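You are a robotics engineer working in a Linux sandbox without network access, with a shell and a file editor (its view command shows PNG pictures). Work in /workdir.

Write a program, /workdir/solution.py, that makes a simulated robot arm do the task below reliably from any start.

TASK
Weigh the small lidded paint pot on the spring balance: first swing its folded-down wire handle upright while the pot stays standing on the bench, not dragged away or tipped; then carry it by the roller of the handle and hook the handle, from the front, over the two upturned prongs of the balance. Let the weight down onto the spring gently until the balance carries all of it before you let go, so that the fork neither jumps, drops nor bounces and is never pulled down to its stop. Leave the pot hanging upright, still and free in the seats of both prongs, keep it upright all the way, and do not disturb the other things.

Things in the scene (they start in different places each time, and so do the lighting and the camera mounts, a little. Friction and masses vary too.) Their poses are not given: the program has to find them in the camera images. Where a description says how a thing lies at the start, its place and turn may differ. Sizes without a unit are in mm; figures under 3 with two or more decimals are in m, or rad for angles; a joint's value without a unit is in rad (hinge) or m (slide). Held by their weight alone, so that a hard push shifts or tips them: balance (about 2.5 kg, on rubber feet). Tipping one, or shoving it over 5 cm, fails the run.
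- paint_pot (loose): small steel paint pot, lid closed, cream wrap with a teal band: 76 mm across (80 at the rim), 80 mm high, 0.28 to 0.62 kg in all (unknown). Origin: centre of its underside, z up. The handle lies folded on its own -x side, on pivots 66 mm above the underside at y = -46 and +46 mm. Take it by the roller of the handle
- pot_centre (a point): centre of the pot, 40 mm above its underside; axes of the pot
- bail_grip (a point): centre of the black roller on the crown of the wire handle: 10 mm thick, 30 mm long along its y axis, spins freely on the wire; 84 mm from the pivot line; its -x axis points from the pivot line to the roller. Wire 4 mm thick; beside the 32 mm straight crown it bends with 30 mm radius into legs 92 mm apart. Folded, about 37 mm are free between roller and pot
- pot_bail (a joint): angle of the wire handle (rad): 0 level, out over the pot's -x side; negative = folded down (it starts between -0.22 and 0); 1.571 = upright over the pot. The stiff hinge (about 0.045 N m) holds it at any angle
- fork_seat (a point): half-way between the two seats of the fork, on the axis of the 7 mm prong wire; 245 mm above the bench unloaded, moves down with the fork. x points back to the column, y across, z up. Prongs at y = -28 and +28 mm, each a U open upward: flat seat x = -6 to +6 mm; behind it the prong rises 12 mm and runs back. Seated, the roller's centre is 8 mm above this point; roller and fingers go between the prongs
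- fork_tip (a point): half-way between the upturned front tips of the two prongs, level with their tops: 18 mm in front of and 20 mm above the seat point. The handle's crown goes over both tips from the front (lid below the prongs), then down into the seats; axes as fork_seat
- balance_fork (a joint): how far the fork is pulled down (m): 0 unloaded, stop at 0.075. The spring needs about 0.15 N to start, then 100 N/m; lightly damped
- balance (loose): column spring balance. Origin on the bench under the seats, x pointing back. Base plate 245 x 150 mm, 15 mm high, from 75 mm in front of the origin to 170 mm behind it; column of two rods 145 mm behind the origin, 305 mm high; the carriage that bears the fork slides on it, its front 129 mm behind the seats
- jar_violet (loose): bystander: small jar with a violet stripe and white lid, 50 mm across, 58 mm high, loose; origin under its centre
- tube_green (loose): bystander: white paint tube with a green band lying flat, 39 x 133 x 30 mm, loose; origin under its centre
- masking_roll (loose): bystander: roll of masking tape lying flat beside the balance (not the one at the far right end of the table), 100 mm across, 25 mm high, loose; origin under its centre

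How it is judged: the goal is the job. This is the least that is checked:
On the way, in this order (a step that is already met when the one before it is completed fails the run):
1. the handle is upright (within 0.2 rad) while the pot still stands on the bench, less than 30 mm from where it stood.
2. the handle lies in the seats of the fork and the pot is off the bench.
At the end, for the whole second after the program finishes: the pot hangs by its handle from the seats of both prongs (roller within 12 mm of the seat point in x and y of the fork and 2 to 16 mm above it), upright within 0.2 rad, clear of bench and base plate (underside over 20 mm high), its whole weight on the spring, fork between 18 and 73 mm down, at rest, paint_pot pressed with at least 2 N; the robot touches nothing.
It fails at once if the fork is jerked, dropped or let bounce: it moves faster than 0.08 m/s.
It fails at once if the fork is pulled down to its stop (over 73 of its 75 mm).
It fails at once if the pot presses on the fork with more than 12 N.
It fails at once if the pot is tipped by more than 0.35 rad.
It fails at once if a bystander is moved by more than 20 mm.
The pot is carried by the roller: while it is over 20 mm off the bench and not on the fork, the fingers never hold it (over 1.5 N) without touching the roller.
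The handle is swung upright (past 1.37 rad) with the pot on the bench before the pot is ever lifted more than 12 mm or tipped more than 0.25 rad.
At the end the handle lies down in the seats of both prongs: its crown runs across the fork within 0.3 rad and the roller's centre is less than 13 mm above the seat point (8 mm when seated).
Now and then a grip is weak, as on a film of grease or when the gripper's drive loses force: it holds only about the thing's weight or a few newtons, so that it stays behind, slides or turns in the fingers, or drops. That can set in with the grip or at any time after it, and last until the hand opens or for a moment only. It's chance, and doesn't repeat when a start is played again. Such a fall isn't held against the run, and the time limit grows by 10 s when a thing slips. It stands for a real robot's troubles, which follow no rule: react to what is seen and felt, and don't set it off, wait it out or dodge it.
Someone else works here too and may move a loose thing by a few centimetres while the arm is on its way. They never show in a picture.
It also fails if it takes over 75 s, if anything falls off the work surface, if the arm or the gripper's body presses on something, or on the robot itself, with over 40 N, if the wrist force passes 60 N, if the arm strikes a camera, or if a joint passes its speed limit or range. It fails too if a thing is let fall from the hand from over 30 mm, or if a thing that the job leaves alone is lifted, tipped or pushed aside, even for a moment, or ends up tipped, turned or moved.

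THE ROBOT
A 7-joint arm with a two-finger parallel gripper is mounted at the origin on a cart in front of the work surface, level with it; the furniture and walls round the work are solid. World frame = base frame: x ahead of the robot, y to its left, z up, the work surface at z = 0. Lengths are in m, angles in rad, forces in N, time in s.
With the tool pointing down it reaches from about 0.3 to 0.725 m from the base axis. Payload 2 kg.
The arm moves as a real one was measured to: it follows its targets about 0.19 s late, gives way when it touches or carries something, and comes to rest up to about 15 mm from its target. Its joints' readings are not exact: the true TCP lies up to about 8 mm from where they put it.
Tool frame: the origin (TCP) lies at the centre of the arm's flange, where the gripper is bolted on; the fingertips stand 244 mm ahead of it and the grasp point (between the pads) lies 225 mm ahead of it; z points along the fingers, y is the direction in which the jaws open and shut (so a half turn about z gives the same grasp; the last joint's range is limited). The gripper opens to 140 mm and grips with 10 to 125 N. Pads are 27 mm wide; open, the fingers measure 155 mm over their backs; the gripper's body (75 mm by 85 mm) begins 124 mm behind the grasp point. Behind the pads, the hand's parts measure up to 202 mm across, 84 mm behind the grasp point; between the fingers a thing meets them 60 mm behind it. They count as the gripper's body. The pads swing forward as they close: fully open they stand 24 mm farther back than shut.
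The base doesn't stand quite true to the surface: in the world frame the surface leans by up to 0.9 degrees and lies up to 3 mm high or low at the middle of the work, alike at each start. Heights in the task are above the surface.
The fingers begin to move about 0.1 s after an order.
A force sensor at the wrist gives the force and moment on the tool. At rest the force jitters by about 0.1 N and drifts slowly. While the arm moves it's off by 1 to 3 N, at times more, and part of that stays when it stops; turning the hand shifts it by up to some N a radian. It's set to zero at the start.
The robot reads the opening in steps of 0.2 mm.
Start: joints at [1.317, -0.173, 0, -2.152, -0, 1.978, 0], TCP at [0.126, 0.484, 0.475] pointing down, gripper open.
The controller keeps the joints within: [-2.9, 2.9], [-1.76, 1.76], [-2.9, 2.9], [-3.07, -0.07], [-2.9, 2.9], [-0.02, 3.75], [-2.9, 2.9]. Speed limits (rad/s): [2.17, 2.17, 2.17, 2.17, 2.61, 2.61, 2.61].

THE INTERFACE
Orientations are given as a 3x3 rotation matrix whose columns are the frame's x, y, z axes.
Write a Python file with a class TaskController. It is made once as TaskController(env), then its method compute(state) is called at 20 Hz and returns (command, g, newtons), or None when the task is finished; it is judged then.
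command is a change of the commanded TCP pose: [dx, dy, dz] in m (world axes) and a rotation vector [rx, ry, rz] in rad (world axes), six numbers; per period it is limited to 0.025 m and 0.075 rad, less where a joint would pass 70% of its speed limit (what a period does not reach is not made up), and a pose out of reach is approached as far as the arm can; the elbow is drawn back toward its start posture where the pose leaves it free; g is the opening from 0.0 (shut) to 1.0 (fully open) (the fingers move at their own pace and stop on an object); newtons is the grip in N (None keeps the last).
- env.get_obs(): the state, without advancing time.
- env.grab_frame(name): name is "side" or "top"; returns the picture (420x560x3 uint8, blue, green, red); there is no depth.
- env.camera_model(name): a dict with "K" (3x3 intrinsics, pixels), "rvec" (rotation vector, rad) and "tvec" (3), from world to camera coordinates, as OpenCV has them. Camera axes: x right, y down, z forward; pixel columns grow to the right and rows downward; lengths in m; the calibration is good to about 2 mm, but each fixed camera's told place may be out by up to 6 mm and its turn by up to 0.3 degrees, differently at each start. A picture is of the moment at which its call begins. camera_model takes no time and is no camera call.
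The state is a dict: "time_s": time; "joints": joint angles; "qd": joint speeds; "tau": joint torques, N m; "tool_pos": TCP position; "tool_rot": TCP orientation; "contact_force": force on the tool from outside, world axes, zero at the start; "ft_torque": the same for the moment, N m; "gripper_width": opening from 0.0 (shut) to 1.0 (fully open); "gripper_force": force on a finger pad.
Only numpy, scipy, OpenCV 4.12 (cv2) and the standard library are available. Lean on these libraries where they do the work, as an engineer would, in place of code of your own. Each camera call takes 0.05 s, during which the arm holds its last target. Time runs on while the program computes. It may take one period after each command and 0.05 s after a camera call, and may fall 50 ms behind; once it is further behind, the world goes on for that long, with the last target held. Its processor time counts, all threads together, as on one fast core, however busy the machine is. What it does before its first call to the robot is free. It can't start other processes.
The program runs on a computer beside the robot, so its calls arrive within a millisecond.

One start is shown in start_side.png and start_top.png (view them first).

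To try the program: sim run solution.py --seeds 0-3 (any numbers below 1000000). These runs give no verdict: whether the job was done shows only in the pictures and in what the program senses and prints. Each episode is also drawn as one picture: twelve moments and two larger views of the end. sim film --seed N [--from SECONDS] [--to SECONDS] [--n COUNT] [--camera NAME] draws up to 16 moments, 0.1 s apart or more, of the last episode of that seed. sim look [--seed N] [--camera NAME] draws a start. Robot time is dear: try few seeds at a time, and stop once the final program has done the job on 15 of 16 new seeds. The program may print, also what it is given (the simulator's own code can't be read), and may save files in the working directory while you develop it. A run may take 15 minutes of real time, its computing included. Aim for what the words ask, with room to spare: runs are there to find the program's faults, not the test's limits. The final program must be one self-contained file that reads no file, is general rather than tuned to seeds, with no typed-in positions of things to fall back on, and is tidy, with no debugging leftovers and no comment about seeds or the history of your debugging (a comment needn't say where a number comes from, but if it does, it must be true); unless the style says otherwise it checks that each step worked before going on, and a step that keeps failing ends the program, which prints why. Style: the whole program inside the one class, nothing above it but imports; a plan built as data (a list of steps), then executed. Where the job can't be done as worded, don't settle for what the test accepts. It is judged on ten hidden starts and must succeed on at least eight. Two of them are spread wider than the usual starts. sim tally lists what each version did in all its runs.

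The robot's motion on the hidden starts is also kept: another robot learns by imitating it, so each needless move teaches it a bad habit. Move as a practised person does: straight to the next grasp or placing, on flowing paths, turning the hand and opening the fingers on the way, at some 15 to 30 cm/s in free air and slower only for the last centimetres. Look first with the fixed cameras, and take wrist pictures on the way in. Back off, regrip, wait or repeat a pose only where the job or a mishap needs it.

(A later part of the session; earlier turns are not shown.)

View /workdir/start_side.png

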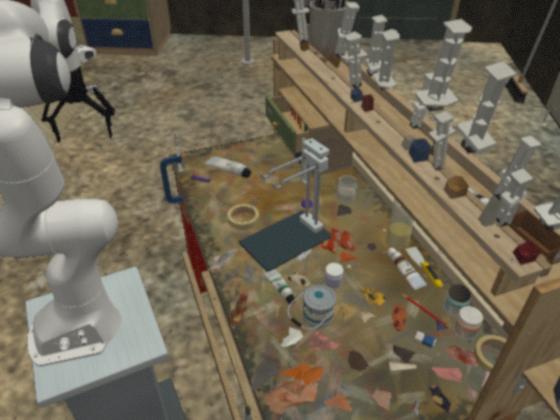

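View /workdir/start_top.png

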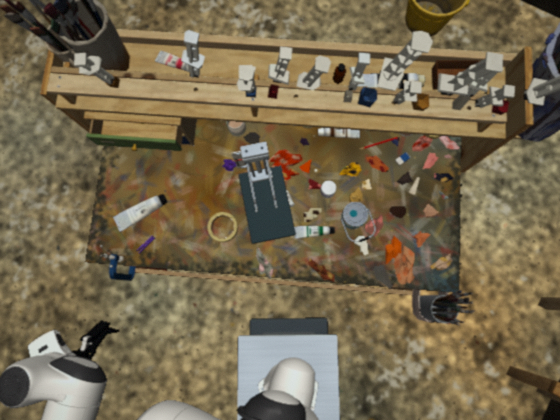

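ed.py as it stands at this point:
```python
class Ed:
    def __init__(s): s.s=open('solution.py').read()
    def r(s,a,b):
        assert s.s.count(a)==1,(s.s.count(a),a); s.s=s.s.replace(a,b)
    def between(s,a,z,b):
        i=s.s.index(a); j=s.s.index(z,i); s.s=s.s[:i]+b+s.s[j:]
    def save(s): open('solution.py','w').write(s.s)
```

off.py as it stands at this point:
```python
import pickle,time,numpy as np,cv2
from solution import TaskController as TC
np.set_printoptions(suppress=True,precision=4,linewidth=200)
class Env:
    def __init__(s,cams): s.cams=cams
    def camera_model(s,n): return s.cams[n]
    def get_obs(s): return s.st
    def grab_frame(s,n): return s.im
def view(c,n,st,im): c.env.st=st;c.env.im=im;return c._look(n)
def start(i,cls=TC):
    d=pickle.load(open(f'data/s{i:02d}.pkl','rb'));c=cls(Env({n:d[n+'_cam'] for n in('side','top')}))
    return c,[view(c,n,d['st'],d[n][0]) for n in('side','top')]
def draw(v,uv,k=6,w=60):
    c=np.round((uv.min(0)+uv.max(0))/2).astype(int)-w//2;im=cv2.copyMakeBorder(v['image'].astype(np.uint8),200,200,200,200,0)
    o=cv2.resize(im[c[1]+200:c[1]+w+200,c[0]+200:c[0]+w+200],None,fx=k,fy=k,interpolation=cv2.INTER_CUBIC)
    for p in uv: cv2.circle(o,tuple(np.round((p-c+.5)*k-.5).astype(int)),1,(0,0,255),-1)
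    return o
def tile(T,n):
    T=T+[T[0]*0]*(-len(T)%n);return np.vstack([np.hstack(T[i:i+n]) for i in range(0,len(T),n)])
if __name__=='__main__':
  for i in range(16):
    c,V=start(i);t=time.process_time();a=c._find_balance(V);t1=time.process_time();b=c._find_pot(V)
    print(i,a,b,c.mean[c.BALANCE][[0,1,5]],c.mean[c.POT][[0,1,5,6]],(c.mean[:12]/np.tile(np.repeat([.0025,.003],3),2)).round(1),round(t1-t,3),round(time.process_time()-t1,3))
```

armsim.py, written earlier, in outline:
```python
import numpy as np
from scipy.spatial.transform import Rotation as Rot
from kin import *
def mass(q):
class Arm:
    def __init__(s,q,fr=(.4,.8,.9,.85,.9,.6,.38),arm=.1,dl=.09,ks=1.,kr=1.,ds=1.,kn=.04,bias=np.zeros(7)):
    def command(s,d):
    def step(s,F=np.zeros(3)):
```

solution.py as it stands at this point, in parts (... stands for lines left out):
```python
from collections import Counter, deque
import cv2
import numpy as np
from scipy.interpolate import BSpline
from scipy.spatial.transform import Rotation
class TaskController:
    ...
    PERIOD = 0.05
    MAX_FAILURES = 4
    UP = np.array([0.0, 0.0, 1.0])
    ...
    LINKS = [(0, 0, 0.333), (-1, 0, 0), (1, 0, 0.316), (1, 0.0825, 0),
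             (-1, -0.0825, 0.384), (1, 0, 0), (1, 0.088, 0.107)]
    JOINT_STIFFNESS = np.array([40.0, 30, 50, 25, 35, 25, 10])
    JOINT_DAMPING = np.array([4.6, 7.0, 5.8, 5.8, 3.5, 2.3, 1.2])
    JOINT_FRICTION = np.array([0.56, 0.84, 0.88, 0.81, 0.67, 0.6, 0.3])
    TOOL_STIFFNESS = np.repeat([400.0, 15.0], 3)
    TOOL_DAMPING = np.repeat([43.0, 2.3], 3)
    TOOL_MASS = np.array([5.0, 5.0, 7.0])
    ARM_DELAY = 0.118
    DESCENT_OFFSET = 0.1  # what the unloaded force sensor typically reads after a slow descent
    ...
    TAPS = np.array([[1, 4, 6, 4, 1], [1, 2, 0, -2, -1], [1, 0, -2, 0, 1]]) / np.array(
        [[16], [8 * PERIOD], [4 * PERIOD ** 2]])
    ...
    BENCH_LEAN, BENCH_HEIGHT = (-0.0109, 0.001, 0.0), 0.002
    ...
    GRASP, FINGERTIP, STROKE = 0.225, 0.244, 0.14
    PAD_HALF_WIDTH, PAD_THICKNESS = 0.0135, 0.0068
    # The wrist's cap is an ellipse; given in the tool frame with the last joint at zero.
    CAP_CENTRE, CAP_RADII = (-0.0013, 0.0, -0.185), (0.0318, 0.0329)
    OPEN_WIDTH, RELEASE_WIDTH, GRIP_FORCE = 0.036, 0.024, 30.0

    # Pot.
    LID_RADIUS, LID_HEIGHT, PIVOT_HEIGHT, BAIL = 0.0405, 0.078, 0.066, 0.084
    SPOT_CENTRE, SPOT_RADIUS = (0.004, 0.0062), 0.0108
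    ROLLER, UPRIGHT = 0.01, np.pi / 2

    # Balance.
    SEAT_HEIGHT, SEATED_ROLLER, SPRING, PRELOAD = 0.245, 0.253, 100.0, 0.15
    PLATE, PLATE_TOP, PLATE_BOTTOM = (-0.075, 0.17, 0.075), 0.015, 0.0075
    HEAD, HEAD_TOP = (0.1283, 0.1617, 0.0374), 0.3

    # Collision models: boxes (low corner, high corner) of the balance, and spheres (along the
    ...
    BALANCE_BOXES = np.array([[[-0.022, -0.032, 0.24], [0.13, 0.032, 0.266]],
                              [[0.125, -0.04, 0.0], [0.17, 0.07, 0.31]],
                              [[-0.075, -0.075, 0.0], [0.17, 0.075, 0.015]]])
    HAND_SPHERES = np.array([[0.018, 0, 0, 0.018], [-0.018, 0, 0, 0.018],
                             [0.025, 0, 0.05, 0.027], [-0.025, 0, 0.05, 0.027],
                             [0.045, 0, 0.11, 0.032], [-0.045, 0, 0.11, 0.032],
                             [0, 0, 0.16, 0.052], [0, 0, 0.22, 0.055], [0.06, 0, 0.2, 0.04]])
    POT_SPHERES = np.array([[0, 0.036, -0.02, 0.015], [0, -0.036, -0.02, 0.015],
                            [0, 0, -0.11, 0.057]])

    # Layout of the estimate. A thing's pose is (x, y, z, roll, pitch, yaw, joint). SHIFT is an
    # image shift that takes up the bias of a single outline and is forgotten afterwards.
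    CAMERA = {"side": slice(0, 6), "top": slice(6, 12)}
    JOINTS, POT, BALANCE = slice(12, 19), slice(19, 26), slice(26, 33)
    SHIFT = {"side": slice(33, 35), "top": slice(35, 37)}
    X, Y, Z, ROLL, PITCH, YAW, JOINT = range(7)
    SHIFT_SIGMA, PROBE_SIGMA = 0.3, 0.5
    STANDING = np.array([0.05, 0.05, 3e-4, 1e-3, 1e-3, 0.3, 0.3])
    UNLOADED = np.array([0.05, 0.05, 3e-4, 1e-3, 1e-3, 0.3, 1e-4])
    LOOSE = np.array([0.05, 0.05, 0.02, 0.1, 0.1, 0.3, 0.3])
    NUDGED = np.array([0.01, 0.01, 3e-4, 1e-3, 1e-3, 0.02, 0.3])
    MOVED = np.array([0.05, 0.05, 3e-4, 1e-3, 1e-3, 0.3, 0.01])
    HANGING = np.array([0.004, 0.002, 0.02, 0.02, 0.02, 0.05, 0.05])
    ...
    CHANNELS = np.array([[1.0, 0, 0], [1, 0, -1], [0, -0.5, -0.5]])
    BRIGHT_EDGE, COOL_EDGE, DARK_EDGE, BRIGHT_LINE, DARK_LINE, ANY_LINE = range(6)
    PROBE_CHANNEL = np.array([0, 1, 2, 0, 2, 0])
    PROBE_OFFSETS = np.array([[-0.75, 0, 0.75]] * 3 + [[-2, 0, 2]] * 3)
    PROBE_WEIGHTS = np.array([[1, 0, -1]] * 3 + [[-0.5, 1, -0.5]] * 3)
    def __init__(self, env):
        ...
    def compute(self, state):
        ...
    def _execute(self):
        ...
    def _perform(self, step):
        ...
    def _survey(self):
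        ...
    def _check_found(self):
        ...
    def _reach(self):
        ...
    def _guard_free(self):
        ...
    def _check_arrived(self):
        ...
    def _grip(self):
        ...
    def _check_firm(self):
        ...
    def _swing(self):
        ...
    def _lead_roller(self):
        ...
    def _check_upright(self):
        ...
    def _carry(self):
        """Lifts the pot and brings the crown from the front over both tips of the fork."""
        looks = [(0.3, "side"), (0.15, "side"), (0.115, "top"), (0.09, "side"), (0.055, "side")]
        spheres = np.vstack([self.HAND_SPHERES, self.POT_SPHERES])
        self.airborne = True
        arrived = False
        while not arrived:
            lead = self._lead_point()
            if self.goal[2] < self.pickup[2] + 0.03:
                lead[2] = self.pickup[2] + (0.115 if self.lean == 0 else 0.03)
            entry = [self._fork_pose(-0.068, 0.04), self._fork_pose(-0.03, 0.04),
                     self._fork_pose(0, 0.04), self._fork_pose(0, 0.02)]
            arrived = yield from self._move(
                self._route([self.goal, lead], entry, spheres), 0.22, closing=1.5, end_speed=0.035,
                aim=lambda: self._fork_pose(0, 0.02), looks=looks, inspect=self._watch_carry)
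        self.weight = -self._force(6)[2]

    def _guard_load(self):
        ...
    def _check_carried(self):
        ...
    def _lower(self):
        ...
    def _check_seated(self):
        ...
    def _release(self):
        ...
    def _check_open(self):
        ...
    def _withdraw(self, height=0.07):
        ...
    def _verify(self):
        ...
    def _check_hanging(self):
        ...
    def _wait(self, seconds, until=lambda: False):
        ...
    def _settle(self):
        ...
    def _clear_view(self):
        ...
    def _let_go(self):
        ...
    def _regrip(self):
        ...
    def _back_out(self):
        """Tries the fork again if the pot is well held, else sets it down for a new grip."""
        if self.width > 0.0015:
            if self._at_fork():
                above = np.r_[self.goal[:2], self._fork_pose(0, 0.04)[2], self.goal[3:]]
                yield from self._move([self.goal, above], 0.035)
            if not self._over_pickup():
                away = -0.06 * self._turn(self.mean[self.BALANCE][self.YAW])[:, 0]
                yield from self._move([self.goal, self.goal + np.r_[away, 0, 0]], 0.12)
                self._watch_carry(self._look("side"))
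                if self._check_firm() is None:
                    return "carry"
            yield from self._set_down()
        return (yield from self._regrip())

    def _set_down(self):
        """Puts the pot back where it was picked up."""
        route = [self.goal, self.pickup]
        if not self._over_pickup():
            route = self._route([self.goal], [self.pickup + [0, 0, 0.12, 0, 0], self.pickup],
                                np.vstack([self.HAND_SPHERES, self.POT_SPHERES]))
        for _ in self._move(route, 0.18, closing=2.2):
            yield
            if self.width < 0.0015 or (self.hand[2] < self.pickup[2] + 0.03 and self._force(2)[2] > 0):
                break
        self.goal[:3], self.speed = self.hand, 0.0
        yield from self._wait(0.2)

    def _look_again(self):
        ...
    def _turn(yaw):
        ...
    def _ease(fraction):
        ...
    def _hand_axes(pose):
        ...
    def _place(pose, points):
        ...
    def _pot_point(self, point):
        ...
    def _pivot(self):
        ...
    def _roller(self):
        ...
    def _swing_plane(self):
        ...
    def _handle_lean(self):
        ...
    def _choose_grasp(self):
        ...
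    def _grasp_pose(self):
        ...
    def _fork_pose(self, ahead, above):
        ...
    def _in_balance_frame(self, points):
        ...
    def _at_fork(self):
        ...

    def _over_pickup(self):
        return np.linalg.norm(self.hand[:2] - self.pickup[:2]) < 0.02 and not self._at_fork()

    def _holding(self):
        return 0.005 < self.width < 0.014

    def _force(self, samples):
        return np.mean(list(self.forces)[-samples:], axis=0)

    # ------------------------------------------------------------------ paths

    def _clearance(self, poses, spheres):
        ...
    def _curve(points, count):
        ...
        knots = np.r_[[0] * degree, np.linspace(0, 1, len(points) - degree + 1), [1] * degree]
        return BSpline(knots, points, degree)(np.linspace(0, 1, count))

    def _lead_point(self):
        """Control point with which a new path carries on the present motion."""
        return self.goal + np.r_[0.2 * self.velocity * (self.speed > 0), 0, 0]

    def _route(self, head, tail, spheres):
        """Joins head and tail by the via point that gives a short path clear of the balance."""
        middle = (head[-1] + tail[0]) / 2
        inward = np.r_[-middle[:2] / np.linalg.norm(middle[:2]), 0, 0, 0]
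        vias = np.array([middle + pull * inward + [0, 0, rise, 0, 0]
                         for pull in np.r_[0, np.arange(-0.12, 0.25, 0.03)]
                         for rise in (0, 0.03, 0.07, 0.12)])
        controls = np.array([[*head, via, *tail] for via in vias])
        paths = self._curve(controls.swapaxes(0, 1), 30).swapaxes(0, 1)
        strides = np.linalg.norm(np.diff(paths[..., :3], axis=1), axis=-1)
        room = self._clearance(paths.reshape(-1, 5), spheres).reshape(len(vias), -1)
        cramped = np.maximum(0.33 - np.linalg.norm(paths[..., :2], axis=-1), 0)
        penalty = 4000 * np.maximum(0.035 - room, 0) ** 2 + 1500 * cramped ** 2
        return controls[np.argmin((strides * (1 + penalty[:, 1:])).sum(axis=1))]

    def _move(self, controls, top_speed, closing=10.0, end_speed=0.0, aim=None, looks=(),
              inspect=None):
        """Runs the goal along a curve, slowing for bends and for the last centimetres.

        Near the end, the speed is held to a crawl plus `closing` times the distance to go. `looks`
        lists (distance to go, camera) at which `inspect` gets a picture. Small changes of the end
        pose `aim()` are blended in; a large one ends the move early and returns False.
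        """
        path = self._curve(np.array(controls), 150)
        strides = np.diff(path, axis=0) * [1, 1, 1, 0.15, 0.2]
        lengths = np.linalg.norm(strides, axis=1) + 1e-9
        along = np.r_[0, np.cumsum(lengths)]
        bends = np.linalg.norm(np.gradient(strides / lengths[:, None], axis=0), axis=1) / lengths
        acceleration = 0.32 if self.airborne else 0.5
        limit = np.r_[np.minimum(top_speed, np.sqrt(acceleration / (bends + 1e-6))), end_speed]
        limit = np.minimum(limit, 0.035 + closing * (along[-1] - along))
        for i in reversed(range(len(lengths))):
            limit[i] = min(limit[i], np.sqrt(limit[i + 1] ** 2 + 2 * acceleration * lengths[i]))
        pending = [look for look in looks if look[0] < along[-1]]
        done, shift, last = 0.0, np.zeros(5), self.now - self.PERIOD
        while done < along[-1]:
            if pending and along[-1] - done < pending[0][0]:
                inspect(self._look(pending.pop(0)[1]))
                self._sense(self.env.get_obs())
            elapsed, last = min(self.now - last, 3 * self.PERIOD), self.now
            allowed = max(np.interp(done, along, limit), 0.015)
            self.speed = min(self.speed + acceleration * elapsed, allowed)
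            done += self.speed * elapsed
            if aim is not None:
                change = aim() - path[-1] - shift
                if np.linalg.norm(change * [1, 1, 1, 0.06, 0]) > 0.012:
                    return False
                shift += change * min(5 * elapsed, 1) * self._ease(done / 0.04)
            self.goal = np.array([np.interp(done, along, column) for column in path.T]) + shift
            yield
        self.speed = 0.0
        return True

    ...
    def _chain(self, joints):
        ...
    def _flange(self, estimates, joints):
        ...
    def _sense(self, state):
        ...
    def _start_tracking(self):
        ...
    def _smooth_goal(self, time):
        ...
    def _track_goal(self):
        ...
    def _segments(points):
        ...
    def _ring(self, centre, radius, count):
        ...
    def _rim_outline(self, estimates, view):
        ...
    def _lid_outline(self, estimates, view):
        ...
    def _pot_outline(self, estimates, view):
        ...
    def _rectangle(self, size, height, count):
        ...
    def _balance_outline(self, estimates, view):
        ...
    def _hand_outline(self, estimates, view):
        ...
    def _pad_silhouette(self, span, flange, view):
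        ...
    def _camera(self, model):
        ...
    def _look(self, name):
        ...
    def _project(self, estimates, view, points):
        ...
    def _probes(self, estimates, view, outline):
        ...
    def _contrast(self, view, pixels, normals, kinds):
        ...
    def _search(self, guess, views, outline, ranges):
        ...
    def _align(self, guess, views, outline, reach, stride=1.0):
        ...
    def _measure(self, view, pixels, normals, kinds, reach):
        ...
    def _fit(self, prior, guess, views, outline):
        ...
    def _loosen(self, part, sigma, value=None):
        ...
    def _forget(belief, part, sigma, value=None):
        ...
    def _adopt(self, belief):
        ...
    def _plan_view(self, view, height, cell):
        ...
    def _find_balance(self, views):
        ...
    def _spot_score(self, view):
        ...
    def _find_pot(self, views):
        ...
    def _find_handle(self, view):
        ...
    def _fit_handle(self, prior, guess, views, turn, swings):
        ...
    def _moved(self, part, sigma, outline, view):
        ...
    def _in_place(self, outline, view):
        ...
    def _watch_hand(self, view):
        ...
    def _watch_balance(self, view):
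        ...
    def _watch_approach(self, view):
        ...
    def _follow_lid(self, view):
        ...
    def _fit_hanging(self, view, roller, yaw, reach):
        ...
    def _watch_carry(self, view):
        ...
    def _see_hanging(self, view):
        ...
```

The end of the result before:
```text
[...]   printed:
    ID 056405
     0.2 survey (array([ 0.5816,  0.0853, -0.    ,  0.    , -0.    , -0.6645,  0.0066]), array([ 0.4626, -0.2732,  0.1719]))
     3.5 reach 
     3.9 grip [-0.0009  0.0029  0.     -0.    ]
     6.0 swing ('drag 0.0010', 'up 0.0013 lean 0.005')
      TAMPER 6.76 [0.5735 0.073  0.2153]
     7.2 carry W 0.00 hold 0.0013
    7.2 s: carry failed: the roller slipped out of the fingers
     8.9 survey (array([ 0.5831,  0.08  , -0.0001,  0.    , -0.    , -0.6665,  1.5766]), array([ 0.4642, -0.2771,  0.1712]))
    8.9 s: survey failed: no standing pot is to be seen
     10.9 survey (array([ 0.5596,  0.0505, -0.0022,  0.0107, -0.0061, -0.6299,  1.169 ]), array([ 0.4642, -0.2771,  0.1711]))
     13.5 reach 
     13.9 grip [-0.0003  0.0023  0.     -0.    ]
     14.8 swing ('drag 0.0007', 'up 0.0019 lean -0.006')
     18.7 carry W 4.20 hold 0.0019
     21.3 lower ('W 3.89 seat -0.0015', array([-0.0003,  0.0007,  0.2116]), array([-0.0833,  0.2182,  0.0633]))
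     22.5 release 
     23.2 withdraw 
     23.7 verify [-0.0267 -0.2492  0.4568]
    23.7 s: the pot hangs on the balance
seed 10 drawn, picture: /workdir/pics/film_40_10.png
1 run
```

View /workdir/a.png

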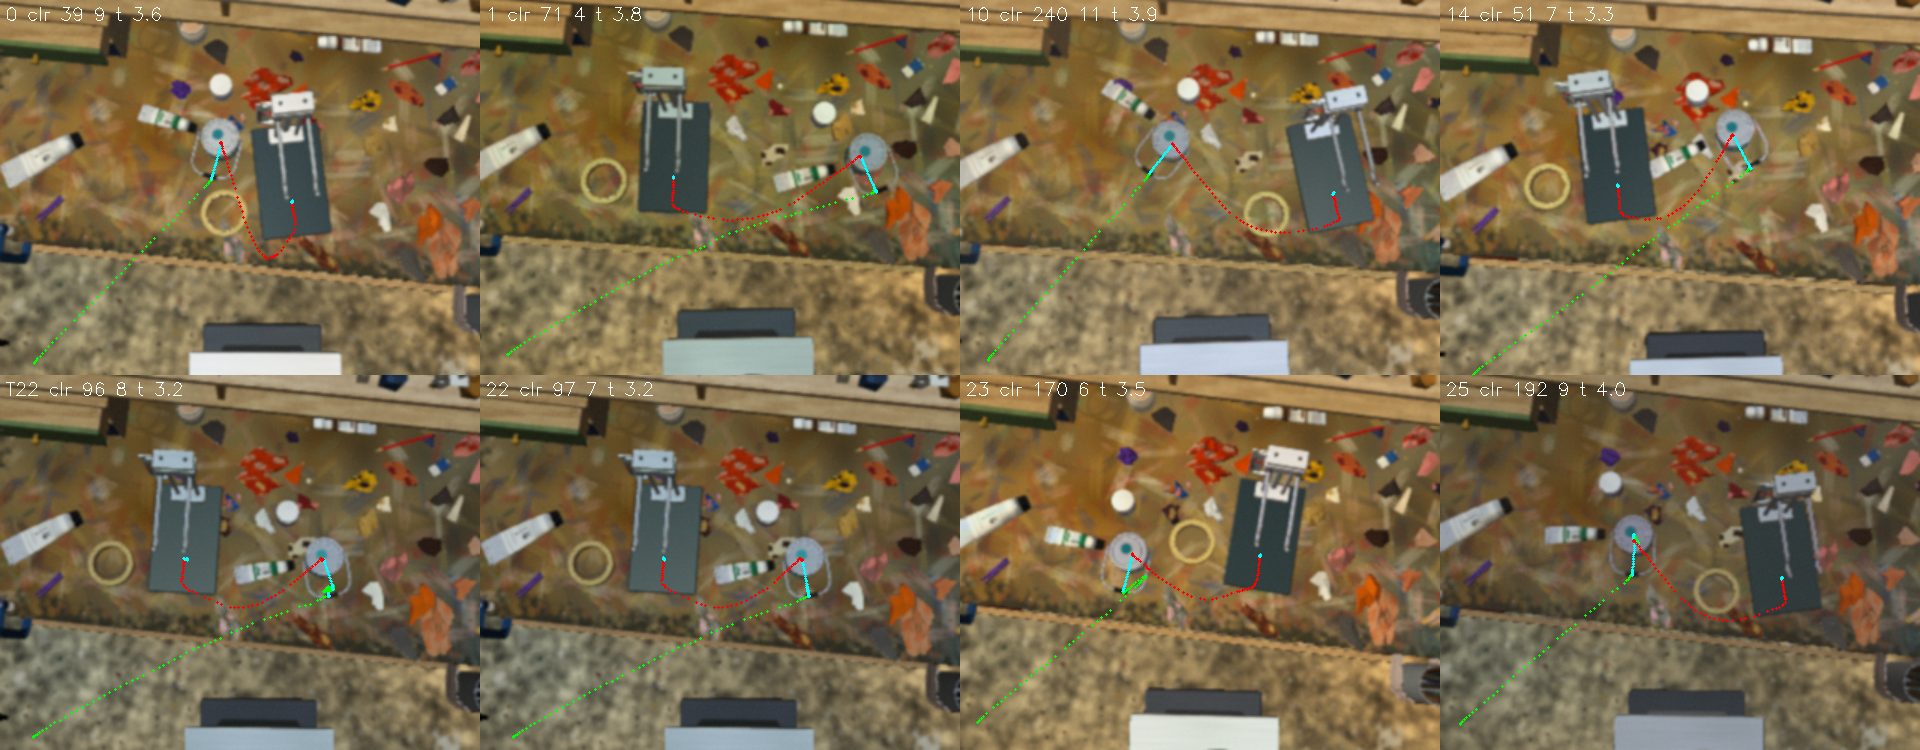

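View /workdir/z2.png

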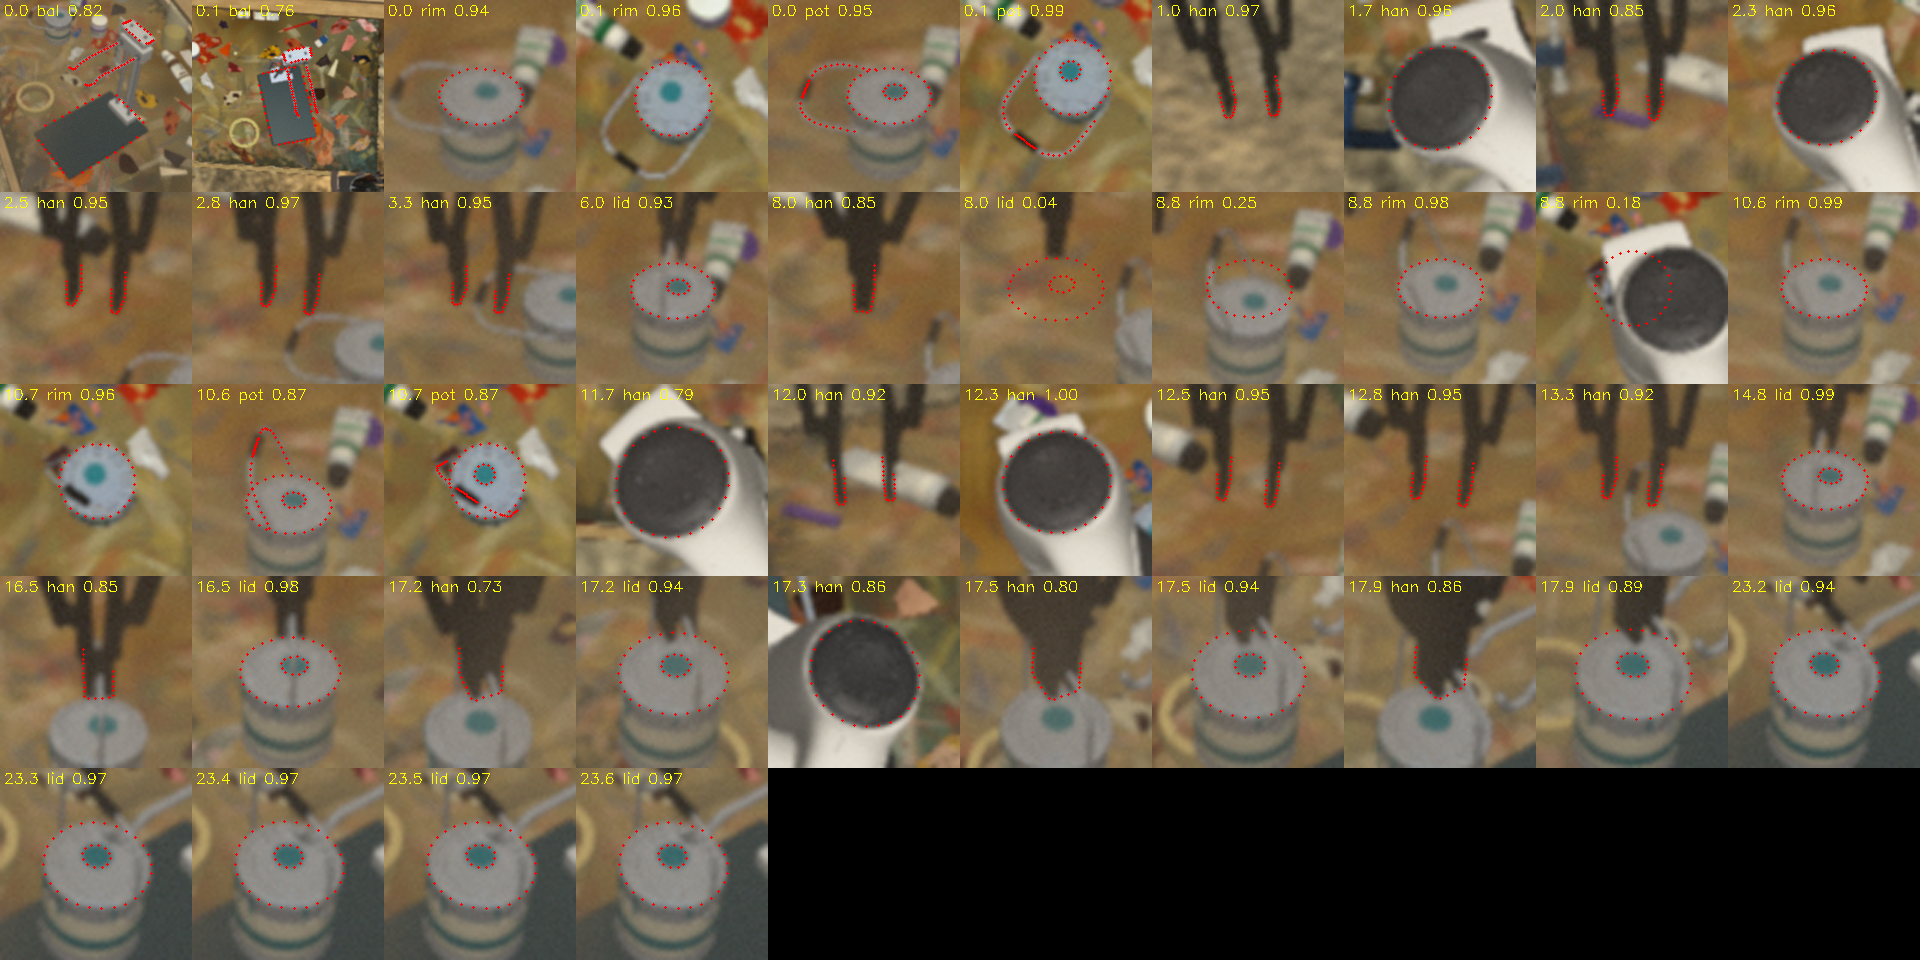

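```bash
cd /workdir; python3 - <<'E'
from ed import Ed
e=Ed()
e.r("                            [0, 0, -0.11, 0.057]])","""                            [0.022, 0, -0.092, 0.02], [-0.022, 0, -0.092, 0.02],
                            [0, 0.026, -0.092, 0.02], [0, -0.026, -0.092, 0.02],
                            [0, 0, -0.115, 0.04]])""")
e.between("    def _route(self","    def _move(",'''    def _route(self, head, tail, spheres):
        """Joins head and tail by the via point that gives a quick path clear of the balance."""
        middle = (head[-1] + tail[0]) / 2
        offsets = np.meshgrid(np.arange(-7, 4) * 0.025, np.arange(-2, 3) * 0.04, [0, 0.04, 0.1])
        offsets = np.reshape(offsets, (3, -1)).T @ self._turn(np.arctan2(middle[1], middle[0])).T
        controls = np.array([[*head, middle + np.r_[offset, 0, 0], *tail] for offset in offsets])
        paths = self._curve(controls.swapaxes(0, 1), 36).swapaxes(0, 1)
        lengths, speeds = self._pace(paths, 0.25)
        room = self._clearance(paths.reshape(-1, 5), spheres).reshape(len(paths), -1)
        margin = 0.025 if self.airborne else 0.04
        cramped = np.maximum(0.33 - np.linalg.norm(paths[..., :2], axis=-1), 0)
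        penalty = 6000 * np.maximum(margin - room, 0) ** 2 + 1500 * cramped ** 2
        cost = lengths * (0.5 + 0.125 / speeds + penalty[:, 1:])
        return controls[np.argmin(cost.sum(axis=1))]

    def _acceleration(self):
        return 0.32 if self.airborne else 0.5

    def _pace(self, paths, top_speed):
        """Length of each stride of paths (..., n, 5), turns included, and the speed its bend allows."""
        strides = np.diff(paths, axis=-2) * [1, 1, 1, 0.15, 0.2]
        lengths = np.linalg.norm(strides, axis=-1) + 1e-9
        bends = np.linalg.norm(np.gradient(strides / lengths[..., None], axis=-2), axis=-1) / lengths
        return lengths, np.minimum(top_speed, np.sqrt(self._acceleration() / (bends + 1e-6)))

''')
e.between("        strides = np.diff(path, axis=0)","        for i in reversed(",'''        lengths, speeds = self._pace(path, top_speed)
        along, acceleration = np.r_[0, np.cumsum(lengths)], self._acceleration()
        limit = np.minimum(np.r_[speeds, end_speed], 0.035 + closing * (along[-1] - along))
''')
e.r("        self.airborne = True\n","        self.airborne, self.load = True, self.MEAN_WEIGHT\n")
e.r("    ROLLER, UPRIGHT = 0.01, np.pi / 2\n","    ROLLER, UPRIGHT, MEAN_WEIGHT = 0.01, np.pi / 2, 4.4\n")
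e.r('''        if self.width > 0.0015:
            if self._at_fork():''','''        yield from self._wait(0.15)
        if self._laden():
            if self._at_fork():''')
e.r("            if self.width < 0.0015 or (self.hand[2] < self.pickup[2] + 0.03 and self._force(2)[2] > 0):\n","            landed = self.hand[2] < self.pickup[2] + 0.03 and self._force(2)[2] > 0\n            if landed or not self._laden():\n")
e.r("    def _force(self, samples):",'''    def _laden(self):
        """Whether anything at all, be it only the wire, is still between the fingers."""
        return self.width > 0.0015

    def _force(self, samples):''')
e.r("self._fork_pose(-0.068, 0.04), self._fork_pose(-0.03, 0.04)","self._fork_pose(-0.066, 0.04), self._fork_pose(-0.024, 0.04)")
e.save()
E
cat > wide.py <<'E'
from off import *
from armsim import Arm
from multiprocessing import Pool
d=pickle.load(open('data/s00.pkl','rb'))
class T(TC):
    def _look(s,n): s.env.arm.step(s.env.F);return None
    def _survey(s): s.pot_found=s.balance_found=True;yield
    def _watch_approach(s,v):pass
    _watch_carry=_follow_lid=_watch_approach
    def _perform(s,step): s.ph=step['name'];return (yield from super()._perform(step))
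class E(Env):
    def get_obs(s): return dict(s.arm.obs(),contact_force=s.F,gripper_width=s.w/.14,gripper_force=30.*(s.w<.009))
def one(k):
    r=np.random.default_rng(k);e=E({n:d[n+'_cam'] for n in('side','top')});e.arm=Arm([1.317,-.171,0,-2.152,0,1.978,0],(.7,.9,.95,.87,.7,.65,.3),.07,.063,1,.87,1.15,.047,np.r_[0,1,0,-.4,0,0,0]);e.F=np.zeros(3);e.w=.14
    c=T(e);c.plan=c.plan[:5]
    while 1:
        sg=r.choice([-1,1]);b=[r.uniform(.42,.61),sg*r.uniform(0,.31),0,0,0,r.uniform(-.4,.4),0];p=[r.uniform(.41,.66),-sg*r.uniform(.03,.36),0,0,0,r.uniform(-.95,.75),r.uniform(-.22,0)]
        c.mean[c.POT]=p;c.mean[c.BALANCE]=b
        if min(abs(c._in_balance_frame(x)[1]) for x in(c._pivot(),c._roller()))>.125 and np.hypot(*p[:2])<.7:break
    o=[];tm=0
    while 1:
        t=time.process_time();u=c.compute(e.get_obs());tm=max(tm,time.process_time()-t)
        if u is None or e.arm.t>30:break
        e.arm.command(u[0]);e.w=max(u[1]*.14,.0085);e.F=np.array([0,0,-4.5*(c.ph=='carry')*np.clip((c.hand[2]-c.pickup[2]+.002)/.003,0,1)]) if c.ph=='carry' else np.array([0,0,1.5*(c.ph=='swing')*(c.hand[2]>.14)]);e.arm.step(e.F)
        o.append((c.ph,np.r_[c.hand,c.goal[3:]],e.arm.q,abs(e.arm.v).max(),np.linalg.norm(c.hand-c._smooth_goal(c.now-.118)[0,:3])))
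    ph,g,q,v,er=map(np.array,zip(*o));car=g[ph=='carry'];l=c._in_balance_frame(car[:,:3]);m=(l[:,0]<-.05)|(abs(l[:,1])>.02);i=np.argmax((l[:,0]>-.026)&(abs(l[:,1])<.03))
    im=np.full((300,380,3),255,np.uint8);px=lambda P:(np.c_[.55-P[:,1],.85-P[:,0]]*345).astype(np.int32)
    for bx in c.BALANCE_BOXES:cv2.polylines(im,[px(np.array([[bx[i,0],bx[j,1],0] for i,j in((0,0),(0,1),(1,1),(1,0))])@c._turn(b[5]).T+b[:3])],True,(0,0,0))
    cv2.circle(im,tuple(px(np.array([p]))[0]),14,(200,0,0));cv2.polylines(im,[px(g)],False,(0,0,255));cv2.putText(im,str(k),(5,15),0,.5,(0,0,0))
    return '%2d lean %.1f flip %d clr %3.0f %3.0f | at tips y %4.1f z %.0f | q7 %.2f q4 %.2f %.2f v %.2f err %.1f tcarry %.1f T %.1f cpu %.3f'%(k,c.lean,c.hold_yaw/3,1e3*c._clearance(g[ph!='carry'],c.HAND_SPHERES).min(),1e3*c._clearance(car[m],np.vstack([c.HAND_SPHERES,c.POT_SPHERES])).min(),1e3*(l[i,1]+c.hold_across),1e3*(l[i,2]+c.hold_up),q[:,6].min(),q[:,3].min(),q[:,3].max(),v.max(),er.max()*1e3,len(car)*.05,e.arm.t,tm),im
with Pool(4) as P:R=P.map(one,range(30))
for r in R:print(r[0])
cv2.imwrite('z.png',tile([r[1] for r in R],5))
E
OMP_NUM_THREADS=1 python3 wide.py | grep -v hangs
```

View /workdir/z.png

```text
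 0 lean 0.0 flip 0 clr  31   9 | at tips y  1.1 z 293 | q7 -2.51 q4 -2.50 -1.46 v 1.72 err 39.2 tcarry 3.7 T 11.8 cpu 0.038
 1 lean 0.0 flip 0 clr 146  11 | at tips y -1.2 z 293 | q7 -2.03 q4 -2.61 -1.71 v 0.98 err 3.8 tcarry 2.9 T 8.9 cpu 0.028
 2 lean 0.0 flip 0 clr 117  14 | at tips y  1.0 z 293 | q7 -1.48 q4 -2.67 -1.82 v 0.86 err 5.6 tcarry 4.2 T 11.5 cpu 0.040
 3 lean 0.0 flip 0 clr 109  15 | at tips y  1.1 z 293 | q7 -1.77 q4 -2.75 -1.99 v 0.69 err 5.4 tcarry 3.5 T 10.4 cpu 0.029
 4 lean 0.0 flip 0 clr 154  12 | at tips y  0.6 z 293 | q7 -2.47 q4 -2.66 -1.72 v 1.17 err 4.8 tcarry 3.9 T 11.1 cpu 0.038
 5 lean 0.0 flip 0 clr 168  15 | at tips y  1.1 z 293 | q7 -1.61 q4 -2.80 -1.73 v 0.65 err 4.9 tcarry 3.1 T 9.9 cpu 0.027
 6 lean 0.0 flip 0 clr 227  10 | at tips y  0.7 z 293 | q7 -1.66 q4 -2.28 -1.45 v 0.82 err 3.9 tcarry 3.6 T 9.8 cpu 0.031
 7 lean 0.0 flip 0 clr 215   8 | at tips y  0.6 z 294 | q7 -1.24 q4 -2.66 -1.56 v 0.77 err 4.7 tcarry 4.2 T 11.3 cpu 0.029
 8 lean 0.0 flip 0 clr  93  11 | at tips y -1.2 z 293 | q7 -1.74 q4 -2.56 -1.65 v 0.88 err 4.8 tcarry 3.0 T 10.0 cpu 0.028
 9 lean 0.0 flip 0 clr 331   8 | at tips y -0.4 z 294 | q7 -2.12 q4 -2.30 -1.58 v 1.24 err 6.7 tcarry 4.2 T 10.0 cpu 0.027
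10 lean 0.0 flip 0 clr  86   7 | at tips y  0.9 z 293 | q7 -1.98 q4 -2.65 -2.00 v 0.87 err 5.7 tcarry 3.5 T 10.1 cpu 0.028
11 lean 0.0 flip 0 clr 411  15 | at tips y -0.7 z 294 | q7 -1.52 q4 -2.25 -1.91 v 0.70 err 3.2 tcarry 3.8 T 9.2 cpu 0.027
12 lean 0.0 flip 0 clr 104  13 | at tips y  2.2 z 294 | q7 -1.97 q4 -2.70 -1.70 v 0.82 err 6.2 tcarry 2.8 T 9.6 cpu 0.027
13 lean 0.0 flip 0 clr 229  15 | at tips y  1.4 z 294 | q7 -2.01 q4 -2.74 -1.55 v 0.88 err 5.3 tcarry 4.3 T 12.1 cpu 0.030
14 lean 0.0 flip 0 clr 258   7 | at tips y -1.1 z 294 | q7 -2.26 q4 -2.36 -1.88 v 0.97 err 4.5 tcarry 3.8 T 9.8 cpu 0.028
15 lean 0.0 flip 0 clr  76  12 | at tips y  2.2 z 293 | q7 -2.10 q4 -2.64 -1.79 v 0.97 err 4.9 tcarry 2.9 T 9.7 cpu 0.029
16 lean 0.0 flip 0 clr  39   7 | at tips y  0.4 z 293 | q7 -2.06 q4 -2.59 -1.95 v 1.01 err 4.5 tcarry 3.7 T 10.4 cpu 0.027
17 lean 0.0 flip 0 clr  68   9 | at tips y  0.7 z 293 | q7 -1.65 q4 -2.71 -2.14 v 0.69 err 5.0 tcarry 3.2 T 10.0 cpu 0.028
18 lean 0.0 flip 0 clr  64  11 | at tips y  1.6 z 293 | q7 -2.26 q4 -2.62 -1.52 v 1.11 err 6.3 tcarry 3.5 T 10.8 cpu 0.027
19 lean 0.0 flip 0 clr 154   8 | at tips y  0.9 z 293 | q7 -2.72 q4 -2.67 -1.72 v 1.02 err 6.2 tcarry 3.4 T 10.7 cpu 0.029
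20 lean 0.0 flip 0 clr 169  17 | at tips y -2.3 z 294 | q7 -1.93 q4 -2.51 -1.83 v 1.06 err 9.5 tcarry 3.1 T 8.9 cpu 0.028
21 lean 0.0 flip 0 clr 473  14 | at tips y -0.4 z 294 | q7 -1.63 q4 -2.18 -1.60 v 0.59 err 3.5 tcarry 4.0 T 9.8 cpu 0.028
22 lean 0.0 flip 1 clr  43   8 | at tips y  0.1 z 293 | q7 -1.63 q4 -2.68 -1.77 v 0.89 err 5.3 tcarry 4.2 T 12.2 cpu 0.028
23 lean 0.0 flip 0 clr 258  14 | at tips y  1.4 z 293 | q7 -1.32 q4 -2.19 -1.67 v 0.60 err 3.1 tcarry 3.2 T 9.0 cpu 0.030
24 lean 0.0 flip 0 clr 253  14 | at tips y -0.9 z 293 | q7 -1.89 q4 -2.39 -1.92 v 1.10 err 4.6 tcarry 3.5 T 9.6 cpu 0.027
25 lean 0.0 flip 0 clr  39  11 | at tips y  2.3 z 293 | q7 -2.36 q4 -2.73 -2.15 v 0.91 err 3.2 tcarry 2.9 T 9.7 cpu 0.028
26 lean 0.0 flip 0 clr  31  13 | at tips y -1.0 z 293 | q7 -2.38 q4 -2.54 -1.69 v 2.46 err 27.0 tcarry 3.2 T 10.5 cpu 0.028
27 lean 0.0 flip 1 clr 156  10 | at tips y  1.7 z 294 | q7 -0.94 q4 -2.71 -1.88 v 0.76 err 5.3 tcarry 4.8 T 12.6 cpu 0.028
28 lean 0.0 flip 0 clr 194   8 | at tips y  0.7 z 294 | q7 -2.34 q4 -2.71 -1.58 v 0.94 err 4.1 tcarry 3.6 T 10.4 cpu 0.029
29 lean 0.0 flip 0 clr 111   6 | at tips y  2.0 z 293 | q7 -1.32 q4 -2.82 -1.95 v 0.62 err 4.5 tcarry 2.7 T 9.0 cpu 0.031
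```

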